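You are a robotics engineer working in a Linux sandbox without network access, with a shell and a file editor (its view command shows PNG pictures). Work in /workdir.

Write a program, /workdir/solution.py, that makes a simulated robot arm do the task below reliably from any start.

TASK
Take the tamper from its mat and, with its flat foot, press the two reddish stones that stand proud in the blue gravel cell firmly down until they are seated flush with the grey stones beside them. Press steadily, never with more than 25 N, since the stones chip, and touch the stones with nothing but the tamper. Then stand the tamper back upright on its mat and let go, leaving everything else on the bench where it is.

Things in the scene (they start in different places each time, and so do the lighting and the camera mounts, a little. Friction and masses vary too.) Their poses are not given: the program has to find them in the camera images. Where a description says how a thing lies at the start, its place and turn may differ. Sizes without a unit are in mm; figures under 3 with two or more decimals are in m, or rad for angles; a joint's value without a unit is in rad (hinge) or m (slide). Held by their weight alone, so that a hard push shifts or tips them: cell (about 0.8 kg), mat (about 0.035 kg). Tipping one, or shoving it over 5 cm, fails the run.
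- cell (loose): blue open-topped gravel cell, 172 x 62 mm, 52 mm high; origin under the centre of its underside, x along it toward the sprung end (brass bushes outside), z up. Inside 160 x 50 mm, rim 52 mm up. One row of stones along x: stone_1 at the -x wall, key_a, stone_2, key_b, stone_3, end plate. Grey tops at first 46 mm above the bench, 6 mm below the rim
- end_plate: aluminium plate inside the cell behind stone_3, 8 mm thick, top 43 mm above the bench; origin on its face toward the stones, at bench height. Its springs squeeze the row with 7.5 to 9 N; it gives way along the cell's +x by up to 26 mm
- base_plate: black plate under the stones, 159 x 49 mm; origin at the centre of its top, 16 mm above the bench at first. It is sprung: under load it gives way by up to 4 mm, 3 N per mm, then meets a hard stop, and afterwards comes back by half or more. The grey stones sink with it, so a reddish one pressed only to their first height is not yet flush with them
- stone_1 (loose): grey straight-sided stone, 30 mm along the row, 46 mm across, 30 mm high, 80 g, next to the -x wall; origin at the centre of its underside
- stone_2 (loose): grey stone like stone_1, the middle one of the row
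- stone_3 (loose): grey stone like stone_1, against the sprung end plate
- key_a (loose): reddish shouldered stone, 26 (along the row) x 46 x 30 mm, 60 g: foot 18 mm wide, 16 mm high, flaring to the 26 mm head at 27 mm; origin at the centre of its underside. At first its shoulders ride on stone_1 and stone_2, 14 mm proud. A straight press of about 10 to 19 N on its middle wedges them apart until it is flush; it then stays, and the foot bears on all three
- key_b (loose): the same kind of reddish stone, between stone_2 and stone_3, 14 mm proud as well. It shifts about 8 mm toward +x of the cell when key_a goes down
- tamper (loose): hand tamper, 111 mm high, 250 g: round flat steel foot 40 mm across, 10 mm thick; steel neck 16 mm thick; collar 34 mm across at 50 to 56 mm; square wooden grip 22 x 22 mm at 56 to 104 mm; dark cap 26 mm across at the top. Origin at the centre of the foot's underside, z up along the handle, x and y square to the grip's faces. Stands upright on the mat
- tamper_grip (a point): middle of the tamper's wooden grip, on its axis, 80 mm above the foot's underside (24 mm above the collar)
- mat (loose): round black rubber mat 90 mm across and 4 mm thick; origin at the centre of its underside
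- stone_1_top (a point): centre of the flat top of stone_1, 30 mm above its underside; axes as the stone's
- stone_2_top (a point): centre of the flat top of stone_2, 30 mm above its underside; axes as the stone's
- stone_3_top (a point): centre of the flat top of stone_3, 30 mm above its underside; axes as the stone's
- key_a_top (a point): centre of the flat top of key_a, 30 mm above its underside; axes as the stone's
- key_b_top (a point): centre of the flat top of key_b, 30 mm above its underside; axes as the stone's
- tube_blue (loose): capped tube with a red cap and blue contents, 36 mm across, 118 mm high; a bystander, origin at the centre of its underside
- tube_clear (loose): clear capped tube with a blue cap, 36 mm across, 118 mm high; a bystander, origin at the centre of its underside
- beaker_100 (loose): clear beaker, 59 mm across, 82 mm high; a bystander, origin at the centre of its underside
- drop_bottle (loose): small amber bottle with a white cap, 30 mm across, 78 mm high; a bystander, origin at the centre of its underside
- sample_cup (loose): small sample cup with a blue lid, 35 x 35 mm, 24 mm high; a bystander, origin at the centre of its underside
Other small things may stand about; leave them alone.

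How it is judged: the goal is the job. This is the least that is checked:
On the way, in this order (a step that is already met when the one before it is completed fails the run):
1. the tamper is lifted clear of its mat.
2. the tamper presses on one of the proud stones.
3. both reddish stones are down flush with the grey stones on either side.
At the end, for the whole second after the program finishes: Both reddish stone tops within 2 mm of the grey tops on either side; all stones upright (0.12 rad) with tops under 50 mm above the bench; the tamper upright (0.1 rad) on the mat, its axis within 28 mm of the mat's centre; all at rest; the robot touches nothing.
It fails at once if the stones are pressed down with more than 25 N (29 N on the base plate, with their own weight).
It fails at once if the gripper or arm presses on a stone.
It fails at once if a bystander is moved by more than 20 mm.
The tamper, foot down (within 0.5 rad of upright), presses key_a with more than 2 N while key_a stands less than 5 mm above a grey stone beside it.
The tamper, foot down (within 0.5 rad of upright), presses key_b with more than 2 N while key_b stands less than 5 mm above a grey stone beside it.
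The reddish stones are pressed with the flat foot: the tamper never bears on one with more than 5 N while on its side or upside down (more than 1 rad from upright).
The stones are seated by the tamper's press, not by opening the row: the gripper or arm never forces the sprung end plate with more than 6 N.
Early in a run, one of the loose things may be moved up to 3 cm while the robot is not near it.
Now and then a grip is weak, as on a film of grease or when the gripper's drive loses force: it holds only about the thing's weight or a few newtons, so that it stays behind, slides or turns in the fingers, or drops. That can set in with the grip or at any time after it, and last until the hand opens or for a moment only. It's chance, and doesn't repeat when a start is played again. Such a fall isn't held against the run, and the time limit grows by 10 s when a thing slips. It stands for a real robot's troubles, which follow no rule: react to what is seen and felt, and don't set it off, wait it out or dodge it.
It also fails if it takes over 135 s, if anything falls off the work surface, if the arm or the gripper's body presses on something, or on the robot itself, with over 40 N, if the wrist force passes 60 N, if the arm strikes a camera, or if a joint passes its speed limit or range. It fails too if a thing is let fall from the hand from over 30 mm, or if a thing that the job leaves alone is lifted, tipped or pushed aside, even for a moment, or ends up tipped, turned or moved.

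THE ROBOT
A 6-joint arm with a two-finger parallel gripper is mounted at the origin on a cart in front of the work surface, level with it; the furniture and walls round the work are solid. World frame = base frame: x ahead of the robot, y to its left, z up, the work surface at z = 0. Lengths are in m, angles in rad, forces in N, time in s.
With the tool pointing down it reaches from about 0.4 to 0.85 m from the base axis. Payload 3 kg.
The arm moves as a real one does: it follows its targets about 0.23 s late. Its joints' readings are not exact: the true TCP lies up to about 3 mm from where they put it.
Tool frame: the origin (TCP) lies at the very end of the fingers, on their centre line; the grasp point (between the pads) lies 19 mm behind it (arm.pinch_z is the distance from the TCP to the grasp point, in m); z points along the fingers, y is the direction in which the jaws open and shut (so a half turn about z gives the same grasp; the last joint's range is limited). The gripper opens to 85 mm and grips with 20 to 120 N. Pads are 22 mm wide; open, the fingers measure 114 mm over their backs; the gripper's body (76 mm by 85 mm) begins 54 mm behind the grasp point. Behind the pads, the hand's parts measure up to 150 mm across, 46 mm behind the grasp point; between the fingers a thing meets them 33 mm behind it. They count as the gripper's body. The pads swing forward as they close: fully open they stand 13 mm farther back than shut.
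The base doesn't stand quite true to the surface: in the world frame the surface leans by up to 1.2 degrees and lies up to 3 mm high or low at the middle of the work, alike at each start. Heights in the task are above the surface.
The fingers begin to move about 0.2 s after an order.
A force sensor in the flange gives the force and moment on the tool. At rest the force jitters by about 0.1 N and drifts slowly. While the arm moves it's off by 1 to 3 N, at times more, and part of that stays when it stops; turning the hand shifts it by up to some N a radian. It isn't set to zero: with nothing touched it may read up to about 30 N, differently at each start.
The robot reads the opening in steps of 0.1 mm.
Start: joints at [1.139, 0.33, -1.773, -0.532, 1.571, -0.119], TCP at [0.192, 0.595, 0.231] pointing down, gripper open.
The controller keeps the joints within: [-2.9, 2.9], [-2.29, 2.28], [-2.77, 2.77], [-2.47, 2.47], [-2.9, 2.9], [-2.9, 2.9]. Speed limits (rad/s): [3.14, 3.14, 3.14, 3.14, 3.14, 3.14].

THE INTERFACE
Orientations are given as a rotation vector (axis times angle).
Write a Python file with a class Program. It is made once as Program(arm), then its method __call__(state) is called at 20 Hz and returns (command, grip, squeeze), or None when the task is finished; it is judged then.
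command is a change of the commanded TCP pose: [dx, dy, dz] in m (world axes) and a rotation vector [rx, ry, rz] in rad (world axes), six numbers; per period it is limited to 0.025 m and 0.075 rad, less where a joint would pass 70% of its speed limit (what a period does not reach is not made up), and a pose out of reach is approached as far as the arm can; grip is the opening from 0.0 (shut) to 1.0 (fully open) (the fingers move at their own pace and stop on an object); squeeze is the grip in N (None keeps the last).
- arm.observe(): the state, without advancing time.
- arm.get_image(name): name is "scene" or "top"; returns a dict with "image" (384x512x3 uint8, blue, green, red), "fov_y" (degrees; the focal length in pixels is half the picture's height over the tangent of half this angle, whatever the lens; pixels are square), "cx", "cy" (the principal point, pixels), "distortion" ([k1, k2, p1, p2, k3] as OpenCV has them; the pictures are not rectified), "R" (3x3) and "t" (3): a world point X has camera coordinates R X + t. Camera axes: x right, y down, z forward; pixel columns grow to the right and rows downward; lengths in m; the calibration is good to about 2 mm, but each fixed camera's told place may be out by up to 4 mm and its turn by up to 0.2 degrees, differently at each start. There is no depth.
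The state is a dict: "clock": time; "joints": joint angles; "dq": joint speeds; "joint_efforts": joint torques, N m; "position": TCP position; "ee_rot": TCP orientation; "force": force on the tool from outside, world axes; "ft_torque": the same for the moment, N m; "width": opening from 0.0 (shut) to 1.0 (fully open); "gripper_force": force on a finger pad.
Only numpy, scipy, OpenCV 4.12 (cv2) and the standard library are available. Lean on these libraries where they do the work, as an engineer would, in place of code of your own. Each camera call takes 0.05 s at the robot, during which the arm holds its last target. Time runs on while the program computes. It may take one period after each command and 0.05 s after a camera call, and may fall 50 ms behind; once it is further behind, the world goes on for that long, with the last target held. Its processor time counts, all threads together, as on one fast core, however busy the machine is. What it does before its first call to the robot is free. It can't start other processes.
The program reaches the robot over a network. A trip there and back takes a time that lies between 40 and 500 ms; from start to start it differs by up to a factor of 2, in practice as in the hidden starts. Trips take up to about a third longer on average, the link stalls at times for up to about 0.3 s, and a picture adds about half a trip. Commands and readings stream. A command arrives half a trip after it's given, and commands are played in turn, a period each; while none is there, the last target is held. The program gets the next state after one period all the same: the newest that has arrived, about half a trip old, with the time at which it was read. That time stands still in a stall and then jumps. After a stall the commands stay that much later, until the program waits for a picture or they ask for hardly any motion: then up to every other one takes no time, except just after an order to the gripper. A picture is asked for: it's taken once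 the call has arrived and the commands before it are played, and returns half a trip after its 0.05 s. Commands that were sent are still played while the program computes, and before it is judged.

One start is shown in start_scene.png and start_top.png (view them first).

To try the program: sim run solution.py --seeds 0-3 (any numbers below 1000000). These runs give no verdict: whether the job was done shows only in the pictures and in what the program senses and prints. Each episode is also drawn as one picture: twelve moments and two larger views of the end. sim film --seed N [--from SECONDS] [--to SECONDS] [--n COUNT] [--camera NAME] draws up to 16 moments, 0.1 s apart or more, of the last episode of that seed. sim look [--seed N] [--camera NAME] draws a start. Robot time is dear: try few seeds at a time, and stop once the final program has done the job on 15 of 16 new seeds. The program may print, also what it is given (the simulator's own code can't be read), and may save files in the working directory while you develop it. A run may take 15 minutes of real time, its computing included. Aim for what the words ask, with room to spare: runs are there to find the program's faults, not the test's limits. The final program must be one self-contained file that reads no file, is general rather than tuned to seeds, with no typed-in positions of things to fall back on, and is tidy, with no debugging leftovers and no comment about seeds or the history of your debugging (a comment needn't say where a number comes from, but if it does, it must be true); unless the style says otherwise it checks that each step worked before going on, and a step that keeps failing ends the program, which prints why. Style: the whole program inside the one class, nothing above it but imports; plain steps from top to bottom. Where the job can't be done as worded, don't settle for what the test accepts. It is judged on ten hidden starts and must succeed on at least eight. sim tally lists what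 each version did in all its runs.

View /workdir/start_scene.png

View /workdir/start_top.png

```bash
cd /workdir; ls -la; sim --help; sim run --help; nproc; python3 -V
```

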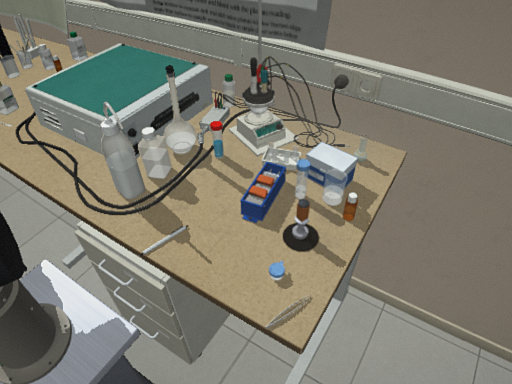

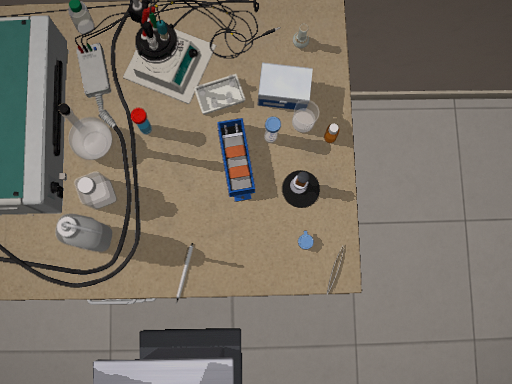

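```text
total 616
drwxr-xr-x  3 agent agent   4096 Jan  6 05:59 .
drwxr-xr-x 23 root  root    4096 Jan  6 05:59 ..
drwxr-xr-x  2 agent agent   4096 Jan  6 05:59 pics
-rw-r--r--  1 agent agent 344554 Jan  1  1970 start_scene.png
-rw-r--r--  1 agent agent 267402 Jan  1  1970 start_top.png
usage: sim [-h] {run,look,film,tally} ...

positional arguments:
  {run,look,film,tally}

options:
  -h, --help            show this help message and exit
usage: sim run [-h] [--seeds SEEDS] [--film] program

positional arguments:
  program

options:
  -h, --help     show this help message and exit
  --seeds SEEDS
  --film
4
Python 3.13.15
```

```bash
cd /workdir; sim look --help; sim film --help; for s in 1 2 3; do time sim look --seed $s; done; ls -la . pics; sim tally
```

```text
usage: sim look [-h] [--seed SEED] [--camera CAMERA]

options:
  -h, --help       show this help message and exit
  --seed SEED
  --camera CAMERA
usage: sim film [-h] [--seed SEED] [--from START] [--to STOP] [--n N]
                [--camera CAMERA]

options:
  -h, --help       show this help message and exit
  --seed SEED
  --from START
  --to STOP
  --n N
  --camera CAMERA
picture: /workdir/pics/look_1.png
picture: /workdir/pics/look_2.png
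picture: /workdir/pics/look_3.png
.:
total 616
drwxr-xr-x  3 agent agent   4096 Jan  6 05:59 .
drwxr-xr-x 23 root  root    4096 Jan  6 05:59 ..
drwxr-xr-x  2 agent agent   4096 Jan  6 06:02 pics
-rw-r--r--  1 agent agent 344554 Jan  1  1970 start_scene.png
-rw-r--r--  1 agent agent 267402 Jan  1  1970 start_top.png

pics:
total 1040
drwxr-xr-x 2 agent agent   4096 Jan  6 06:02 .
drwxr-xr-x 3 agent agent   4096 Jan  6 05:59 ..
-rw-r--r-- 1 agent agent 347157 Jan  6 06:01 look_1.png
-rw-r--r-- 1 agent agent 352352 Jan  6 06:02 look_2.png
-rw-r--r-- 1 agent agent 350425 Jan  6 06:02 look_3.png
no runs yet

real	0m12.553s
user	0m0.039s
sys	0m0.005s

real	0m9.224s
user	0m0.030s
sys	0m0.016s

real	0m9.857s
user	0m0.029s
sys	0m0.014s
```

View /workdir/pics/look_1.png

View /workdir/pics/look_2.png

View /workdir/pics/look_3.png

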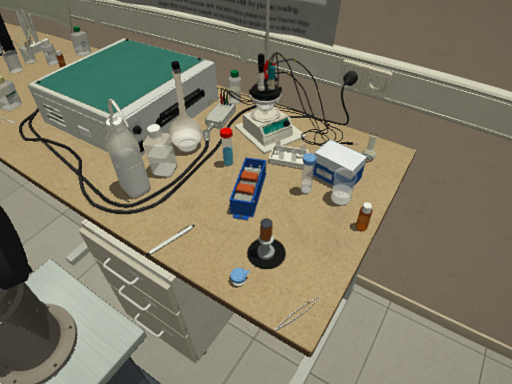

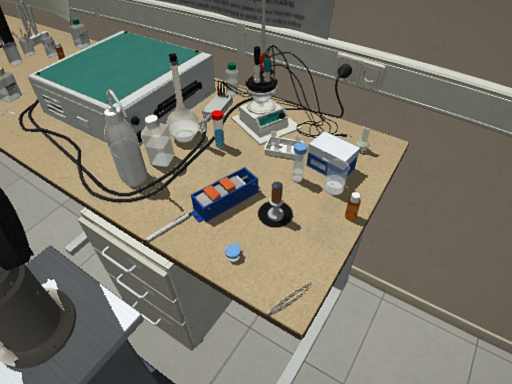

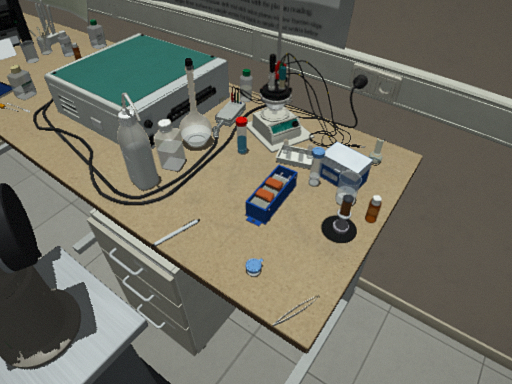

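```bash
cd /workdir; mkdir -p dev/data; cat > dev/capture.py <<'E'
import pickle, time, os
import numpy as np
class Program:
    def __init__(self, arm):
        self.arm=arm
    def __call__(self, s):
        d={'state':s}
        for k in range(2):
            for n in ('scene','top'):
                d[n+str(k)]=self.arm.get_image(n)
        key='%08.0f'%(abs(d['top0']['t'][0])*1e8)
        pickle.dump(d,open('/workdir/dev/data/%s.pkl'%key,'wb'))
        print(key, s, self.arm.pinch_z, [a for a in dir(self.arm) if a[0]!='_'], self.arm.observe()['clock'])
        for n in ('scene0','top0'):
            c=d[n]; print({k:v for k,v in c.items() if k!='image'}, -np.array(c['R']).T@c['t'])
        return None
E
time sim run dev/capture.py --seeds 0-7; ls dev/data pics
```

```text
seed 0: ran (4.44 s)
  peaks (forces smoothed over 0.04 s; joint_speed as a share of its limit): {'wrist_N': 0.02, 'joint_speed': 0.0}
  printed:
    18282900 {'clock': 0.0, 'joints': array([ 1.13877945,  0.33038168, -1.773268  , -0.53166905,  1.57079671,
           -0.11901705]), 'dq': array([ 1.44360485e-03, -8.97473574e-04, -2.40350013e-03, -1.02734159e-03,
           -2.31074916e-03, -1.80934988e-05]), 'joint_efforts': array([ 5.51384944e-01, -4.94527675e+01,  2.79854559e+01, -5.64809188e+00,
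            1.31677597e-02,  5.32142728e-03]), 'position': array([0.19236625, 0.59441226, 0.23073675]), 'ee_rot': array([ 2.54006342e+00,  1.84771486e+00, -1.62365701e-03]), 'force': array([  4.31043309,   7.65366522, -12.77963766]), 'ft_torque': array([ 0.19040644, -0.25117504, -0.08475088]), 'gripper_force': 0.0, 'width': 0.9998126463700234} 0.0187 ['PlanningError', 'get_image', 'observe', 'pinch_z'] 2.9
    {'fov_y': 56.70220164587421, 'cx': 260.1845971809902, 'cy': 191.18634218080496, 'distortion': array([-0.08944893,  0.        ,  0.        ,  0.        ,  0.        ]), 'R': array([[ 0.52532943, -0.85077611, -0.01445687],
           [-0.60146138, -0.35925953, -0.71356625],
           [ 0.60189135,  0.3835526 , -0.70043858]]), 't': array([-0.44451582,  0.284127  ,  0.67601444])} [-0.00247858 -0.5353952   0.66982373]
    {'fov_y': 36.21399233629482, 'cx': 243.8049428949664, 'cy': 185.49465179232953, 'distortion': array([-0.09911429,  0.        ,  0.        ,  0.        ,  0.        ]), 'R': array([[ 0.00398187, -0.99998392,  0.00403805],
           [-0.98317924, -0.00465225, -0.18258405],
           [ 0.1825999 , -0.0032431 , -0.98318196]]), 't': array([-0.182829  ,  0.53842348,  1.29430493])} [ 0.29375484 -0.17612362  1.37158306]
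seed 1: ran (3.63 s, 0.06 s of it while the program computed)
  peaks (forces smoothed over 0.04 s; joint_speed as a share of its limit): {'wrist_N': 0.02, 'joint_speed': 0.0}
  printed:
    19076666 {'clock': 0.0, 'joints': array([ 1.13878731,  0.33038887, -1.77327895, -0.53167687,  1.57079893,
           -0.11899628]), 'dq': array([-4.06988255e-04,  4.07065499e-04, -2.00880053e-03, -2.49459104e-05,
            2.83887379e-03,  2.31693001e-03]), 'joint_efforts': array([ 5.54253724e-01, -4.94701150e+01,  2.79920035e+01, -5.64612725e+00,
            2.77864238e-02,  1.23491535e-02]), 'position': array([0.19235996, 0.59441145, 0.23072859]), 'ee_rot': array([ 2.54007282e+00,  1.84769661e+00, -1.63950536e-03]), 'force': array([ 0.96543152, -7.74634763, -3.30754075]), 'ft_torque': array([-0.07112676,  0.03552179, -0.08134813]), 'gripper_force': 0.0, 'width': 0.9998126463700234} 0.0187 ['PlanningError', 'get_image', 'observe', 'pinch_z'] 2.1583
    {'fov_y': 56.70220164587421, 'cx': 260.1845971809902, 'cy': 191.18634218080496, 'distortion': array([-0.08944893,  0.        ,  0.        ,  0.        ,  0.        ]), 'R': array([[ 0.53607661, -0.84415058,  0.00562718],
           [-0.58147612, -0.37408155, -0.72246004],
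           [ 0.61197009,  0.38402186, -0.69138978]]), 't': array([-0.44755922,  0.30116691,  0.65736043])} [ 0.01276248 -0.51758717  0.67459183]
    {'fov_y': 36.21399233629482, 'cx': 243.8049428949664, 'cy': 185.49465179232953, 'distortion': array([-0.09911429,  0.        ,  0.        ,  0.        ,  0.        ]), 'R': array([[-0.01927733, -0.99979285,  0.00653065],
           [-0.98721693,  0.01800043, -0.15836262],
           [ 0.15821226, -0.00949998, -0.98735942]]), 't': array([-0.19076666,  0.51239322,  1.30281543])} [ 0.29604441 -0.18757372  1.36873686]
seed 2: ran (3.86 s, 0.12 s of it while the program computed)
  peaks (forces smoothed over 0.04 s; joint_speed as a share of its limit): {'wrist_N': 0.02, 'joint_speed': 0.0}
  printed:
    17773238 {'clock': 0.0, 'joints': array([ 1.13879788,  0.33038914, -1.7732739 , -0.53166979,  1.57079038,
           -0.11898998]), 'dq': array([-0.00074071, -0.00126376,  0.00197821,  0.00105198,  0.00154218,
           -0.00198585]), 'joint_efforts': array([ 5.51432469e-01, -4.94817762e+01,  2.79849389e+01, -5.64835560e+00,
            1.43681481e-02, -9.49960038e-03]), 'position': array([0.19235558, 0.59441297, 0.23072932]), 'ee_rot': array([ 2.54006193e+00,  1.84769699e+00, -1.63609994e-03]), 'force': array([ -0.32792119,  -2.58195494, -11.08686615]), 'ft_torque': array([ 0.088977  ,  0.15509211, -0.03678741]), 'gripper_force': 0.0, 'width': 0.9998126463700234} 0.0187 ['PlanningError', 'get_image', 'observe', 'pinch_z'] 2.375
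    {'fov_y': 56.70220164587421, 'cx': 260.1845971809902, 'cy': 191.18634218080496, 'distortion': array([-0.08944893,  0.        ,  0.        ,  0.        ,  0.        ]), 'R': array([[ 0.53766645, -0.84308436,  0.01111522],
           [-0.58738361, -0.38398897, -0.71241349],
           [ 0.60489279,  0.37651193, -0.70167192]]), 't': array([-0.45696808,  0.27446815,  0.68369693])} [-0.00664884 -0.53728995  0.68034505]
    {'fov_y': 36.21399233629482, 'cx': 243.8049428949664, 'cy': 185.49465179232953, 'distortion': array([-0.09911429,  0.        ,  0.        ,  0.        ,  0.        ]), 'R': array([[-2.86826627e-02, -9.99571088e-01, -5.91148891e-03],
           [-9.83743710e-01,  2.92763178e-02, -1.77175648e-01],
           [ 1.77272722e-01,  7.33520675e-04, -9.84161493e-01]]), 't': array([-0.17773238,  0.52851211,  1.32353862])} [ 0.28019533 -0.19409988  1.39516456]
seed 3: ran (4.18 s, 0.07 s of it while the program computed)
  peaks (forces smoothed over 0.04 s; joint_speed as a share of its limit): {'wrist_N': 0.02, 'joint_speed': 0.0}
  printed:
    18494051 {'clock': 0.0, 'joints': array([ 1.13879026,  0.33038773, -1.77328174, -0.53167068,  1.5708095 ,
           -0.11900041]), 'dq': array([-0.00118142,  0.00127241,  0.00056929,  0.00158469, -0.00060803,
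           -0.00135741]), 'joint_efforts': array([ 5.40360146e-01, -4.95013682e+01,  2.79819586e+01, -5.63351385e+00,
            2.06108224e-02, -1.86735537e-03]), 'position': array([0.19235501, 0.59441081, 0.23072646]), 'ee_rot': array([ 2.54007063e+00,  1.84770878e+00, -1.65835839e-03]), 'force': array([3.74935075, 0.28972321, 0.94548193]), 'ft_torque': array([-0.00030701, -0.05004161, -0.01755845]), 'gripper_force': 0.0, 'width': 0.9998126463700234} 0.0187 ['PlanningError', 'get_image', 'observe', 'pinch_z'] 2.6667
    {'fov_y': 56.70220164587421, 'cx': 260.1845971809902, 'cy': 191.18634218080496, 'distortion': array([-0.08944893,  0.        ,  0.        ,  0.        ,  0.        ]), 'R': array([[ 0.57562588, -0.81720687,  0.02877099],
           [-0.55622185, -0.41709847, -0.71878099],
           [ 0.5993931 ,  0.39774589, -0.69464099]]), 't': array([-0.45085851,  0.2738584 ,  0.68345182])} [ 0.00219555 -0.52605891  0.68456951]
    {'fov_y': 36.21399233629482, 'cx': 243.8049428949664, 'cy': 185.49465179232953, 'distortion': array([-0.09911429,  0.        ,  0.        ,  0.        ,  0.        ]), 'R': array([[-0.01237897, -0.99991395, -0.0043427 ],
           [-0.98614697,  0.01292674, -0.16536946],
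           [ 0.16541137,  0.00223543, -0.98622213]]), 't': array([-0.18494051,  0.52414334,  1.32307428])} [ 0.29574147 -0.19465771  1.39071929]
seed 4: ran (3.68 s)
  peaks (forces smoothed over 0.04 s; joint_speed as a share of its limit): {'wrist_N': 0.02, 'joint_speed': 0.0}
  printed:
    18647944 {'clock': 0.0, 'joints': array([ 1.13878916,  0.3303892 , -1.77327612, -0.53166438,  1.57080057,
           -0.11900095]), 'dq': array([-0.00018709,  0.00056902, -0.00048476, -0.0011081 , -0.00131452,
            0.00061848]), 'joint_efforts': array([ 5.49125360e-01, -4.94920406e+01,  2.79818993e+01, -5.64310944e+00,
            2.53719075e-03, -7.20949073e-03]), 'position': array([0.19235779, 0.59441037, 0.23072691]), 'ee_rot': array([ 2.54006400e+00,  1.84770287e+00, -1.65444943e-03]), 'force': array([-9.67695476, -1.08663157, -2.76775642]), 'ft_torque': array([-0.0010896 ,  0.30096725, -0.09227006]), 'gripper_force': 0.0, 'width': 0.9998126463700234} 0.0187 ['PlanningError', 'get_image', 'observe', 'pinch_z'] 2.1917
    {'fov_y': 56.70220164587421, 'cx': 260.1845971809902, 'cy': 191.18634218080496, 'distortion': array([-0.08944893,  0.        ,  0.        ,  0.        ,  0.        ]), 'R': array([[ 0.52618881, -0.85027984,  0.01222789],
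           [-0.60431432, -0.38401436, -0.69809539],
           [ 0.59827213,  0.3599405 , -0.71590034]]), 't': array([-0.45067879,  0.29242725,  0.67711398])} [ 0.00876169 -0.51462757  0.6943991 ]
    {'fov_y': 36.21399233629482, 'cx': 243.8049428949664, 'cy': 185.49465179232953, 'distortion': array([-0.09911429,  0.        ,  0.        ,  0.        ,  0.        ]), 'R': array([[-0.03132905, -0.99949664,  0.00499597],
           [-0.98236747,  0.02986963, -0.18455883],
           [ 0.1843167 , -0.01068993, -0.98280877]]), 't': array([-0.18647944,  0.55040587,  1.28582706])} [ 0.2978592  -0.1890806   1.36623602]
seed 5: ran (4.5 s)
  peaks (forces smoothed over 0.04 s; joint_speed as a share of its limit): {'wrist_N': 0.02, 'joint_speed': 0.0}
  printed:
    18642286 {'clock': 0.0, 'joints': array([ 1.13879085,  0.33038088, -1.77327816, -0.53168266,  1.57080206,
           -0.11901082]), 'dq': array([ 8.32571424e-04,  2.75962683e-03, -1.02825020e-03, -2.30208906e-03,
            7.45417196e-04, -6.01698764e-05]), 'joint_efforts': array([ 5.50433910e-01, -4.95162868e+01,  2.79686489e+01, -5.63701203e+00,
           -1.01343397e-03,  6.18874922e-03]), 'position': array([0.19235804, 0.59441423, 0.23073529]), 'ee_rot': array([ 2.54006409e+00,  1.84772538e+00, -1.62194112e-03]), 'force': array([ 1.48892379, -8.90673554, -1.83644894]), 'ft_torque': array([-0.54145029, -0.16863244,  0.36304029]), 'gripper_force': 0.0, 'width': 0.9998126463700234} 0.0187 ['PlanningError', 'get_image', 'observe', 'pinch_z'] 2.95
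    {'fov_y': 56.70220164587421, 'cx': 260.1845971809902, 'cy': 191.18634218080496, 'distortion': array([-0.08944893,  0.        ,  0.        ,  0.        ,  0.        ]), 'R': array([[ 0.51424036, -0.85764498, -0.00139355],
           [-0.57779665, -0.34524278, -0.73956639],
           [ 0.63380429,  0.38112008, -0.67308217]]), 't': array([-0.43737093,  0.32322201,  0.64409469])} [ 0.0034404  -0.50899633  0.67196328]
    {'fov_y': 36.21399233629482, 'cx': 243.8049428949664, 'cy': 185.49465179232953, 'distortion': array([-0.09911429,  0.        ,  0.        ,  0.        ,  0.        ]), 'R': array([[-0.0183309 , -0.99982976,  0.00210683],
           [-0.98173415,  0.01759994, -0.18944208],
           [ 0.18937275, -0.00554099, -0.98188964]]), 't': array([-0.18642286,  0.53393418,  1.31760964])} [ 0.27124476 -0.18848747  1.39528962]
seed 6: ran (3.98 s)
  peaks (forces smoothed over 0.04 s; joint_speed as a share of its limit): {'wrist_N': 0.02, 'joint_speed': 0.0}
  printed:
    21373170 {'clock': 0.0, 'joints': array([ 1.13877875,  0.33037959, -1.77327844, -0.53167405,  1.57078777,
           -0.11899133]), 'dq': array([-0.0013413 ,  0.00224258,  0.00047358, -0.0013194 , -0.0009367 ,
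            0.00081813]), 'joint_efforts': array([ 5.45011683e-01, -4.94934369e+01,  2.79840636e+01, -5.63071210e+00,
            2.70288925e-02,  5.94530297e-03]), 'position': array([0.19236733, 0.59440872, 0.23073395]), 'ee_rot': array([ 2.54008018e+00,  1.84767575e+00, -1.62139873e-03]), 'force': array([-3.73466522, 10.385378  ,  1.10391441]), 'ft_torque': array([0.27712387, 0.07793308, 0.10336099]), 'gripper_force': 0.0, 'width': 0.9998126463700234} 0.0187 ['PlanningError', 'get_image', 'observe', 'pinch_z'] 2.475
    {'fov_y': 56.70220164587421, 'cx': 260.1845971809902, 'cy': 191.18634218080496, 'distortion': array([-0.08944893,  0.        ,  0.        ,  0.        ,  0.        ]), 'R': array([[ 0.51921385, -0.85462514, -0.00573125],
           [-0.60261069, -0.36133476, -0.71154589],
           [ 0.60603411,  0.37289819, -0.70261625]]), 't': array([-0.43864651,  0.31969905,  0.6699047 ])} [ 0.01442031 -0.50916621  0.69565249]
    {'fov_y': 36.21399233629482, 'cx': 243.8049428949664, 'cy': 185.49465179232953, 'distortion': array([-0.09911429,  0.        ,  0.        ,  0.        ,  0.        ]), 'R': array([[ 2.28823770e-02, -9.99738136e-01, -2.36674903e-04],
           [-9.84503906e-01, -2.24925184e-02, -1.73914190e-01],
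           [ 1.73863325e-01,  4.21257742e-03, -9.84760782e-01]]), 't': array([-0.2137317 ,  0.51350022,  1.32585831])} [ 0.27991553 -0.2077111   1.39490766]
seed 7: ran (3.33 s)
  peaks (forces smoothed over 0.04 s; joint_speed as a share of its limit): {'wrist_N': 0.02, 'joint_speed': 0.0}
  printed:
    20850377 {'clock': 0.0, 'joints': array([ 1.13878163,  0.33038947, -1.77328012, -0.53168567,  1.57080063,
           -0.11900827]), 'dq': array([-9.61746662e-04,  3.64100871e-05,  4.17823282e-04,  3.27436880e-04,
            2.13964358e-03, -1.56498839e-03]), 'joint_efforts': array([ 5.48781852e-01, -4.94785216e+01,  2.79733410e+01, -5.61809582e+00,
            4.23147839e-03, -1.83677965e-02]), 'position': array([0.19236362, 0.5944119 , 0.23072967]), 'ee_rot': array([ 2.54007098e+00,  1.84770754e+00, -1.63117648e-03]), 'force': array([ 2.22212745, -7.25626096,  0.72844209]), 'ft_torque': array([-0.14445874, -0.05156977, -0.00170163]), 'gripper_force': 0.0, 'width': 0.9998126463700234} 0.0187 ['PlanningError', 'get_image', 'observe', 'pinch_z'] 1.8833
    {'fov_y': 56.70220164587421, 'cx': 260.1845971809902, 'cy': 191.18634218080496, 'distortion': array([-0.08944893,  0.        ,  0.        ,  0.        ,  0.        ]), 'R': array([[ 0.50196142, -0.86488643, -0.00248887],
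           [-0.57861355, -0.33367318, -0.74422346],
           [ 0.64283831,  0.37501156, -0.66792607]]), 't': array([-0.44910231,  0.31088018,  0.65515566])} [-0.01584763 -0.53038107  0.66784212]
    {'fov_y': 36.21399233629482, 'cx': 243.8049428949664, 'cy': 185.49465179232953, 'distortion': array([-0.09911429,  0.        ,  0.        ,  0.        ,  0.        ]), 'R': array([[-0.01684273, -0.99951001,  0.02638299],
           [-0.9863117 ,  0.01227995, -0.16443367],
           [ 0.16402912, -0.02879137, -0.98603525]]), 't': array([-0.20850377,  0.52046637,  1.29190808])} [ 0.29791975 -0.1775971   1.36495005]
8 run
dev/data:
17773238.pkl
18282900.pkl
18494051.pkl
18642286.pkl
18647944.pkl
19076666.pkl
20850377.pkl
21373170.pkl

pics:
look_1.png
look_2.png
look_3.png

real	0m53.266s
user	0m0.048s
sys	0m0.099s
```

```bash
cd /workdir/dev; i=0; for k in 18282900 19076666 17773238 18494051 18647944 18642286 21373170 20850377; do mv data/$k.pkl data/s$i.pkl; i=$((i+1)); done
cat > mont.py <<'E'
import pickle,cv2,numpy as np
for n,(x0,y0,w,h) in (('top',(170,90,190,190)),('scene',(180,130,210,170))):
    ims=[]
    for s in range(8):
        d=pickle.load(open(f'data/s{s}.pkl','rb'))
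        im=d[n+'1']['image']
        print(n,s,(im.astype(float)-d[n+'0']['image']).std())
        ims.append(cv2.resize(im[y0:y0+h,x0:x0+w],None,fx=3,fy=3,interpolation=cv2.INTER_CUBIC))
    ims.append(ims[0]*0)
    cv2.imwrite(f'm_{n}.png',np.vstack([np.hstack(ims[i:i+3]) for i in (0,3,6)]))
E
python3 mont.py
```

View /workdir/dev/m_top.png

View /workdir/dev/m_scene.png

```text
top 0 1.096174320418297
top 1 1.1289792758311812
top 2 1.109910514526195
top 3 1.1107468859183962
top 4 1.119531134272867
top 5 1.143571145218694
top 6 1.1389119393373406
top 7 1.1807959775311028
scene 0 2.458289135165854
scene 1 2.4951062684287835
scene 2 2.528547091201067
scene 3 2.5689204045499032
scene 4 2.491594883137645
scene 5 2.4855790948212495
scene 6 2.435441753909794
scene 7 2.450002191285919
```

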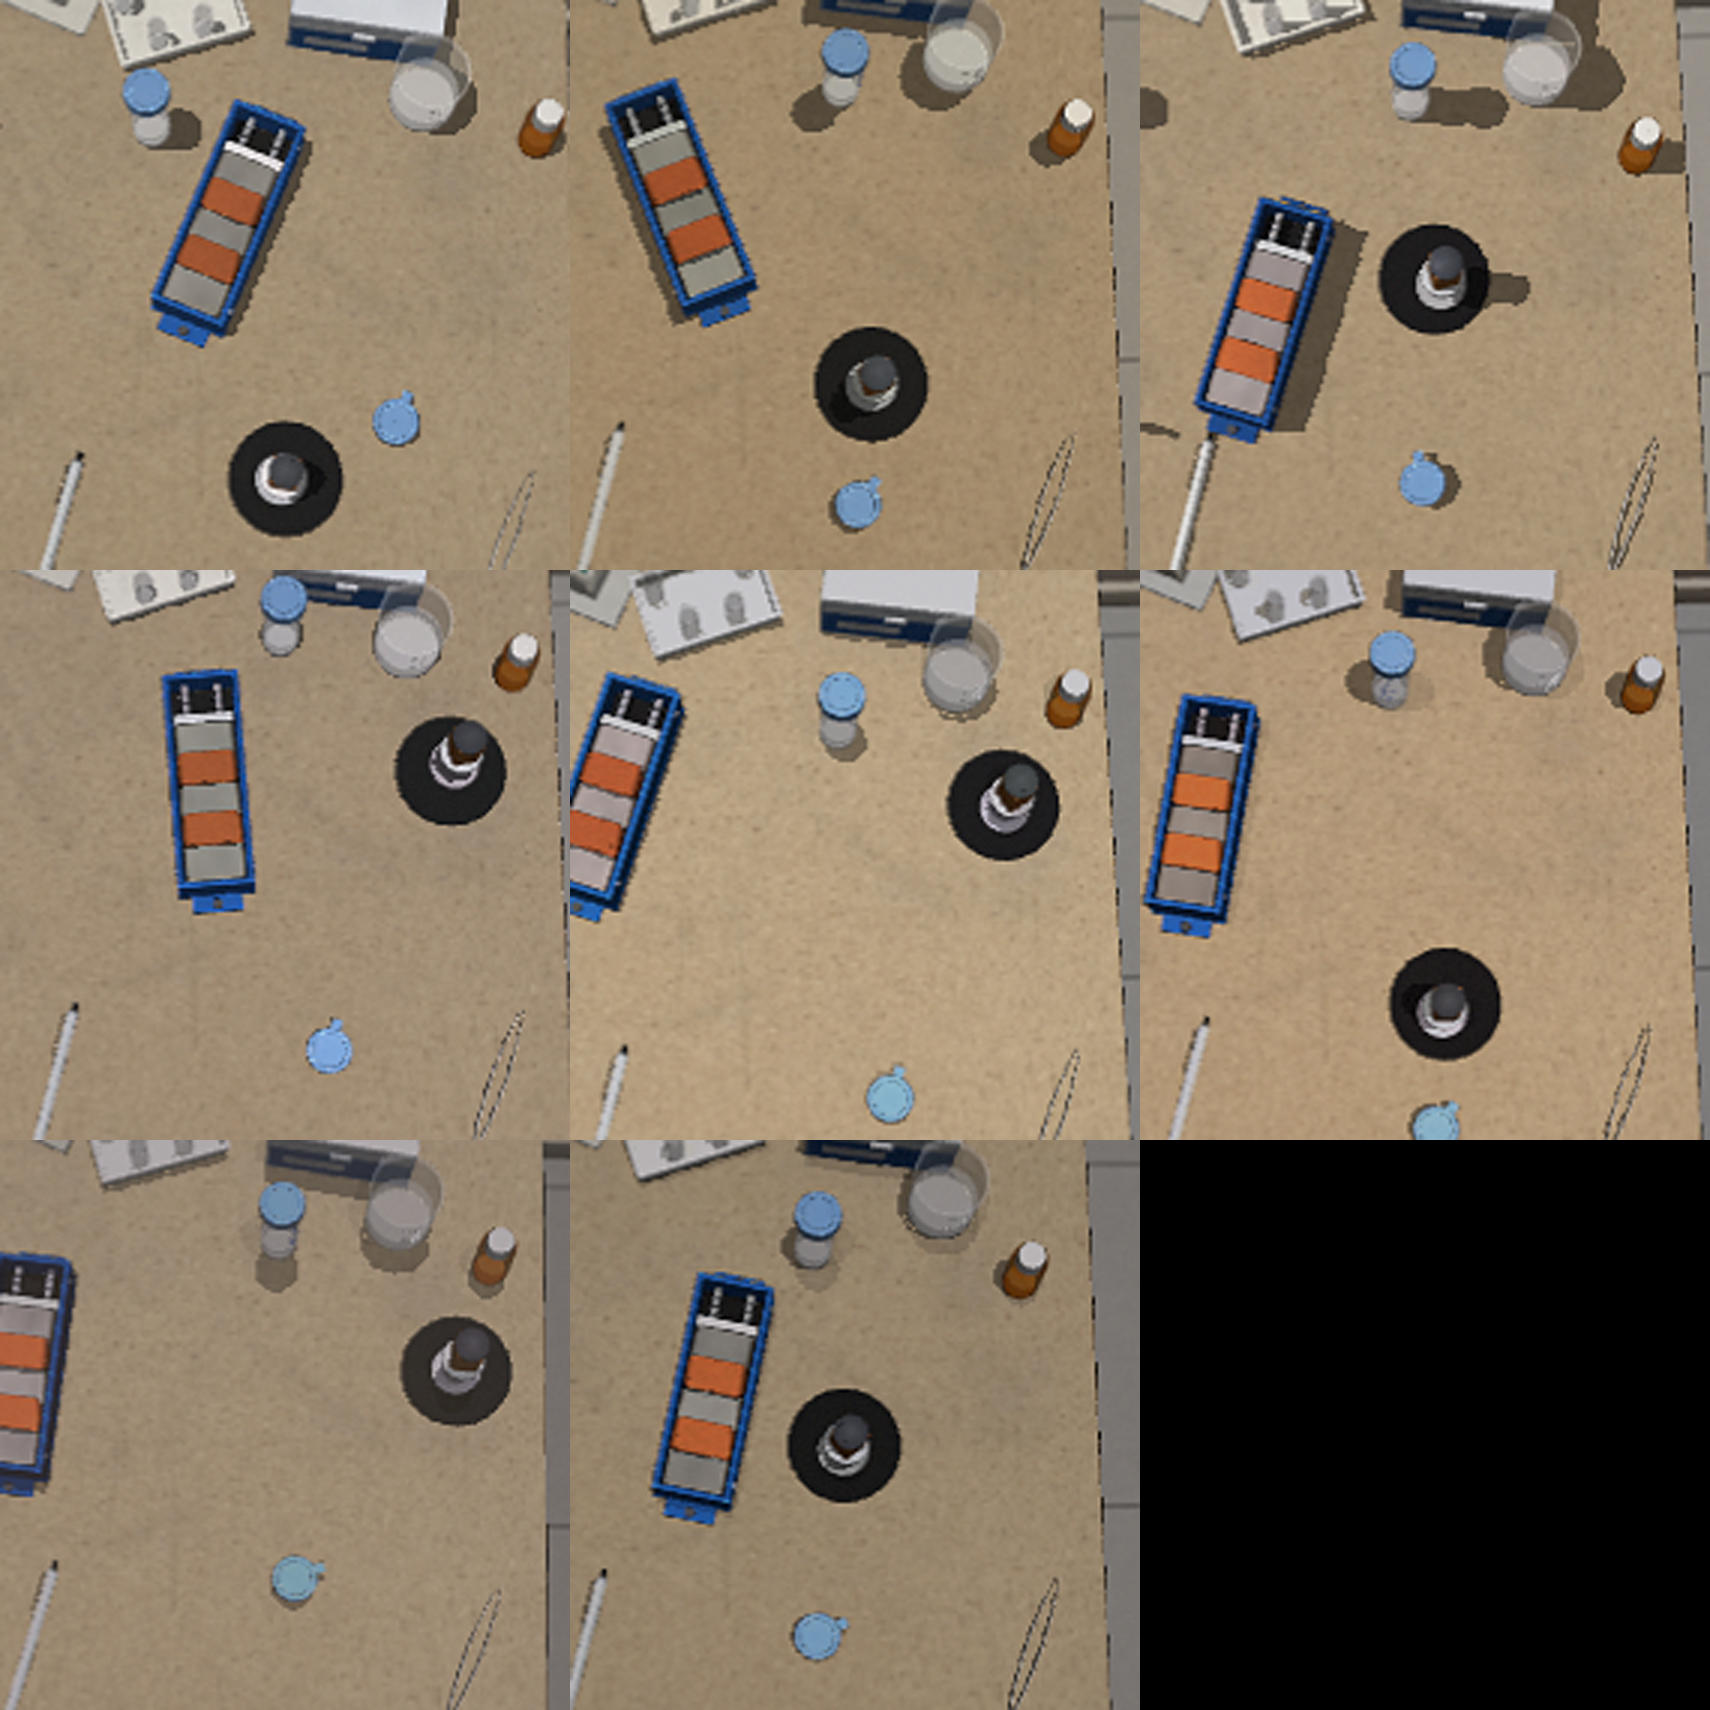

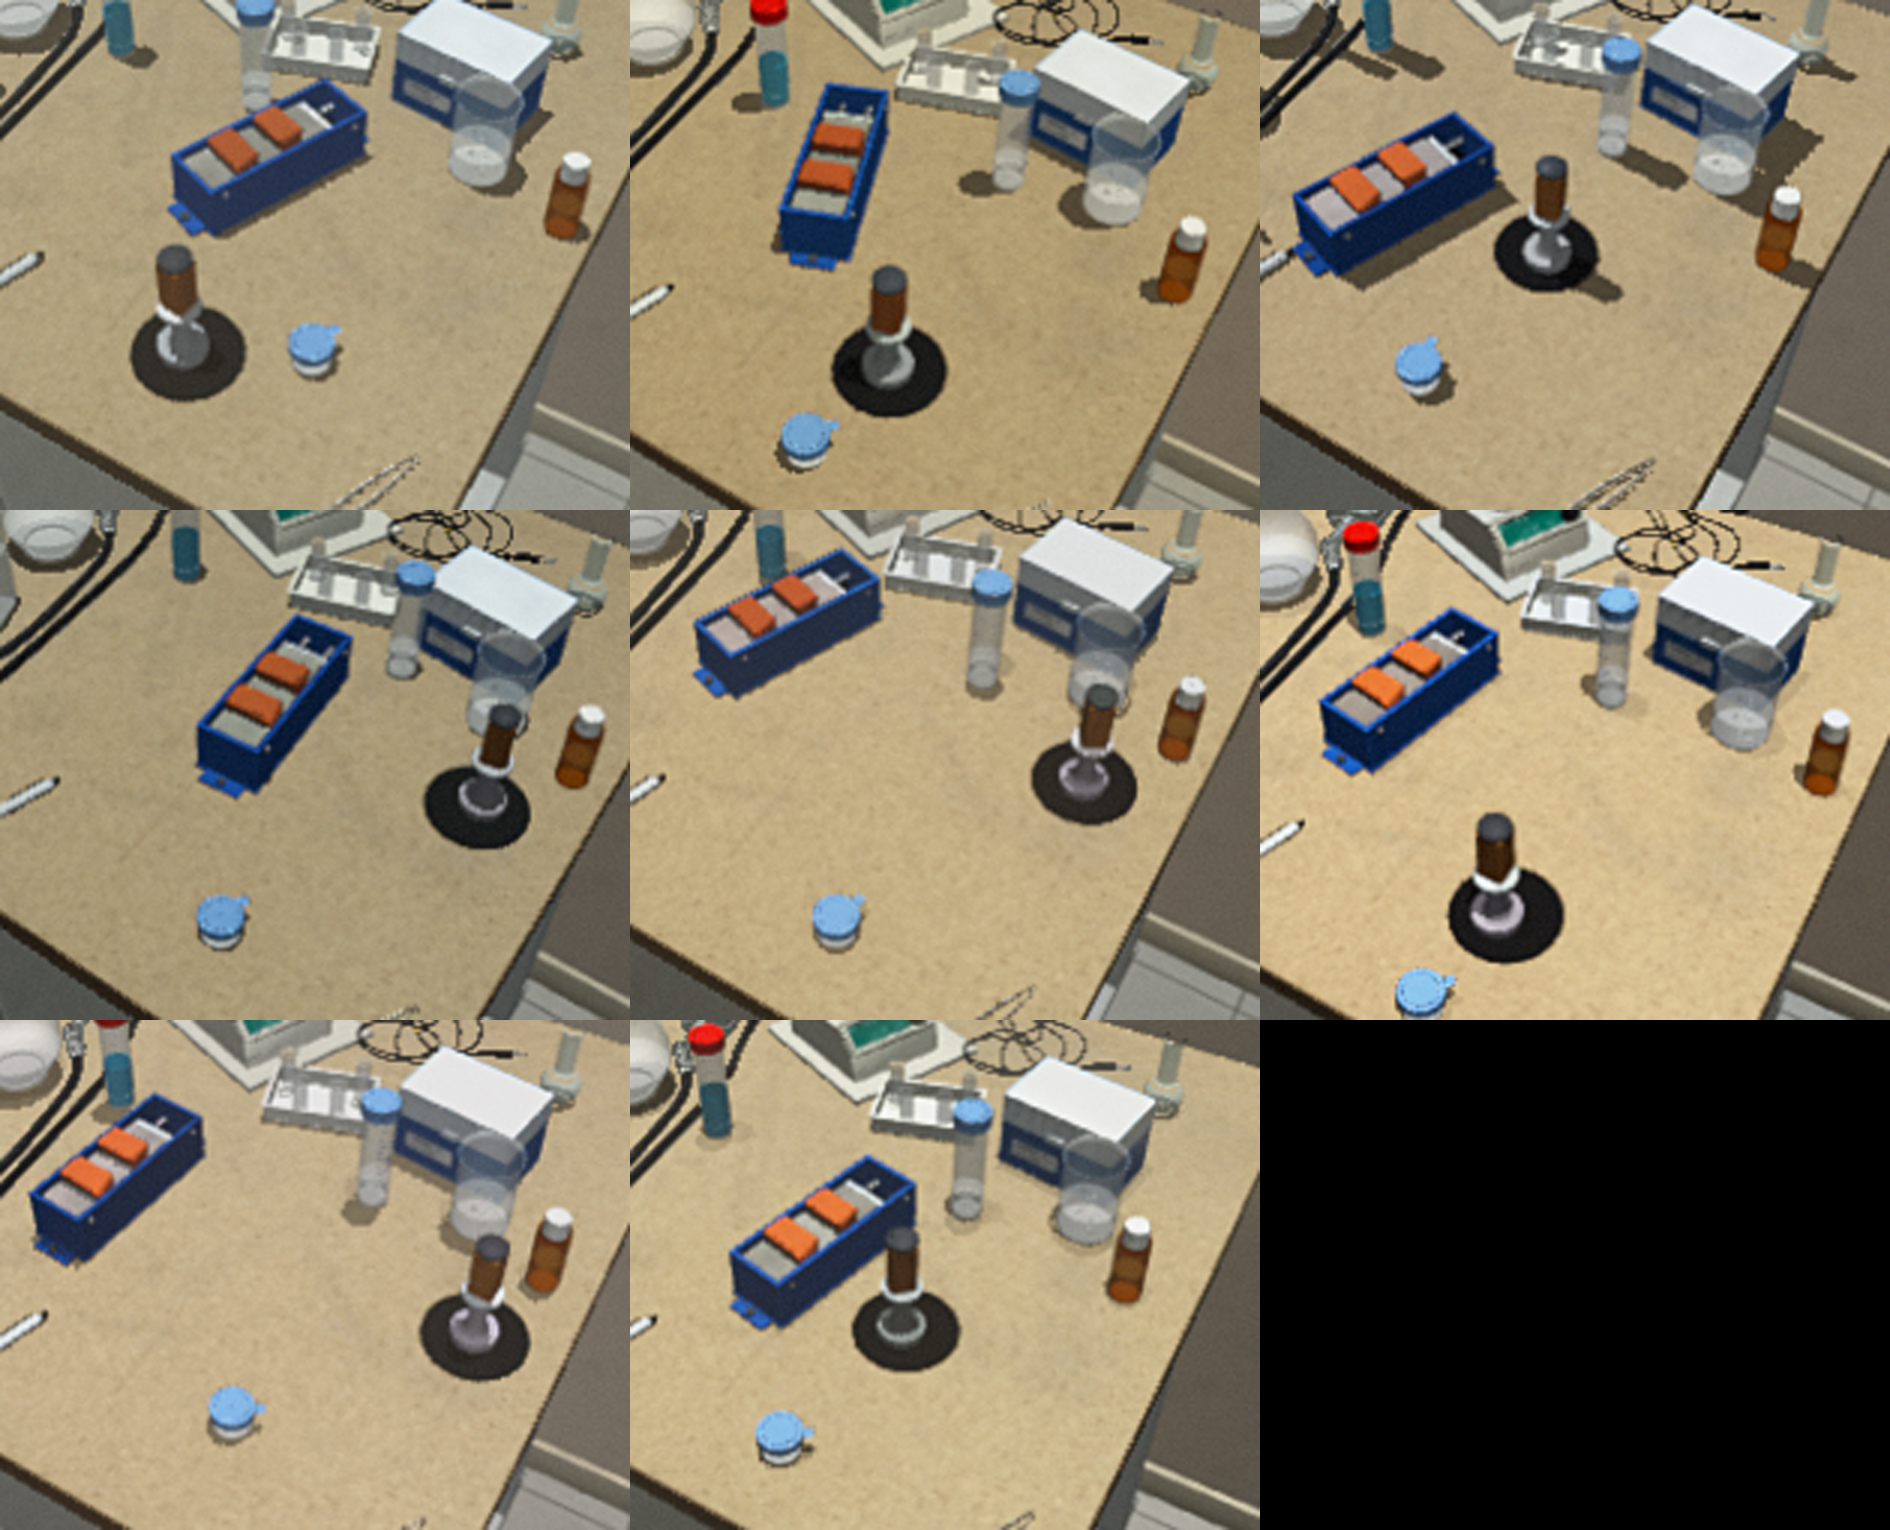

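```bash
cd /workdir/dev; cat > zoom.py <<'E'
import pickle,cv2,numpy as np
sc=[(182,320),(258,335),(288,225),(485,775),(460,755),(243,885),(480,285),(273,280)]
sc=[(182,320),(258,335),(288,225),(485,265),(460,245),(243,375),(480,285),(273,280)]
tp=[(285,478),(301,383),(294,278),(450,200),(433,234),(305,433),(456,230),(274,305)]
A=[];B=[]
for s in range(8):
    d=pickle.load(open(f'data/s{s}.pkl','rb'))
    x,y=180+sc[s][0]//3,130+sc[s][1]//3
    a=cv2.resize(d['scene1']['image'][y-28:y+28,x-22:x+22],None,fx=9,fy=9,interpolation=cv2.INTER_NEAREST)
    x,y=170+tp[s][0]//3,90+tp[s][1]//3
    b=cv2.resize(d['top1']['image'][y-22:y+22,x-22:x+22],None,fx=9,fy=9,interpolation=cv2.INTER_NEAREST)
    A.append(np.vstack([a,b]))
cv2.imwrite('z.png',np.vstack([np.hstack(A[:4]),np.hstack(A[4:])]))
E
python3 zoom.py
```

View /workdir/dev/z.png

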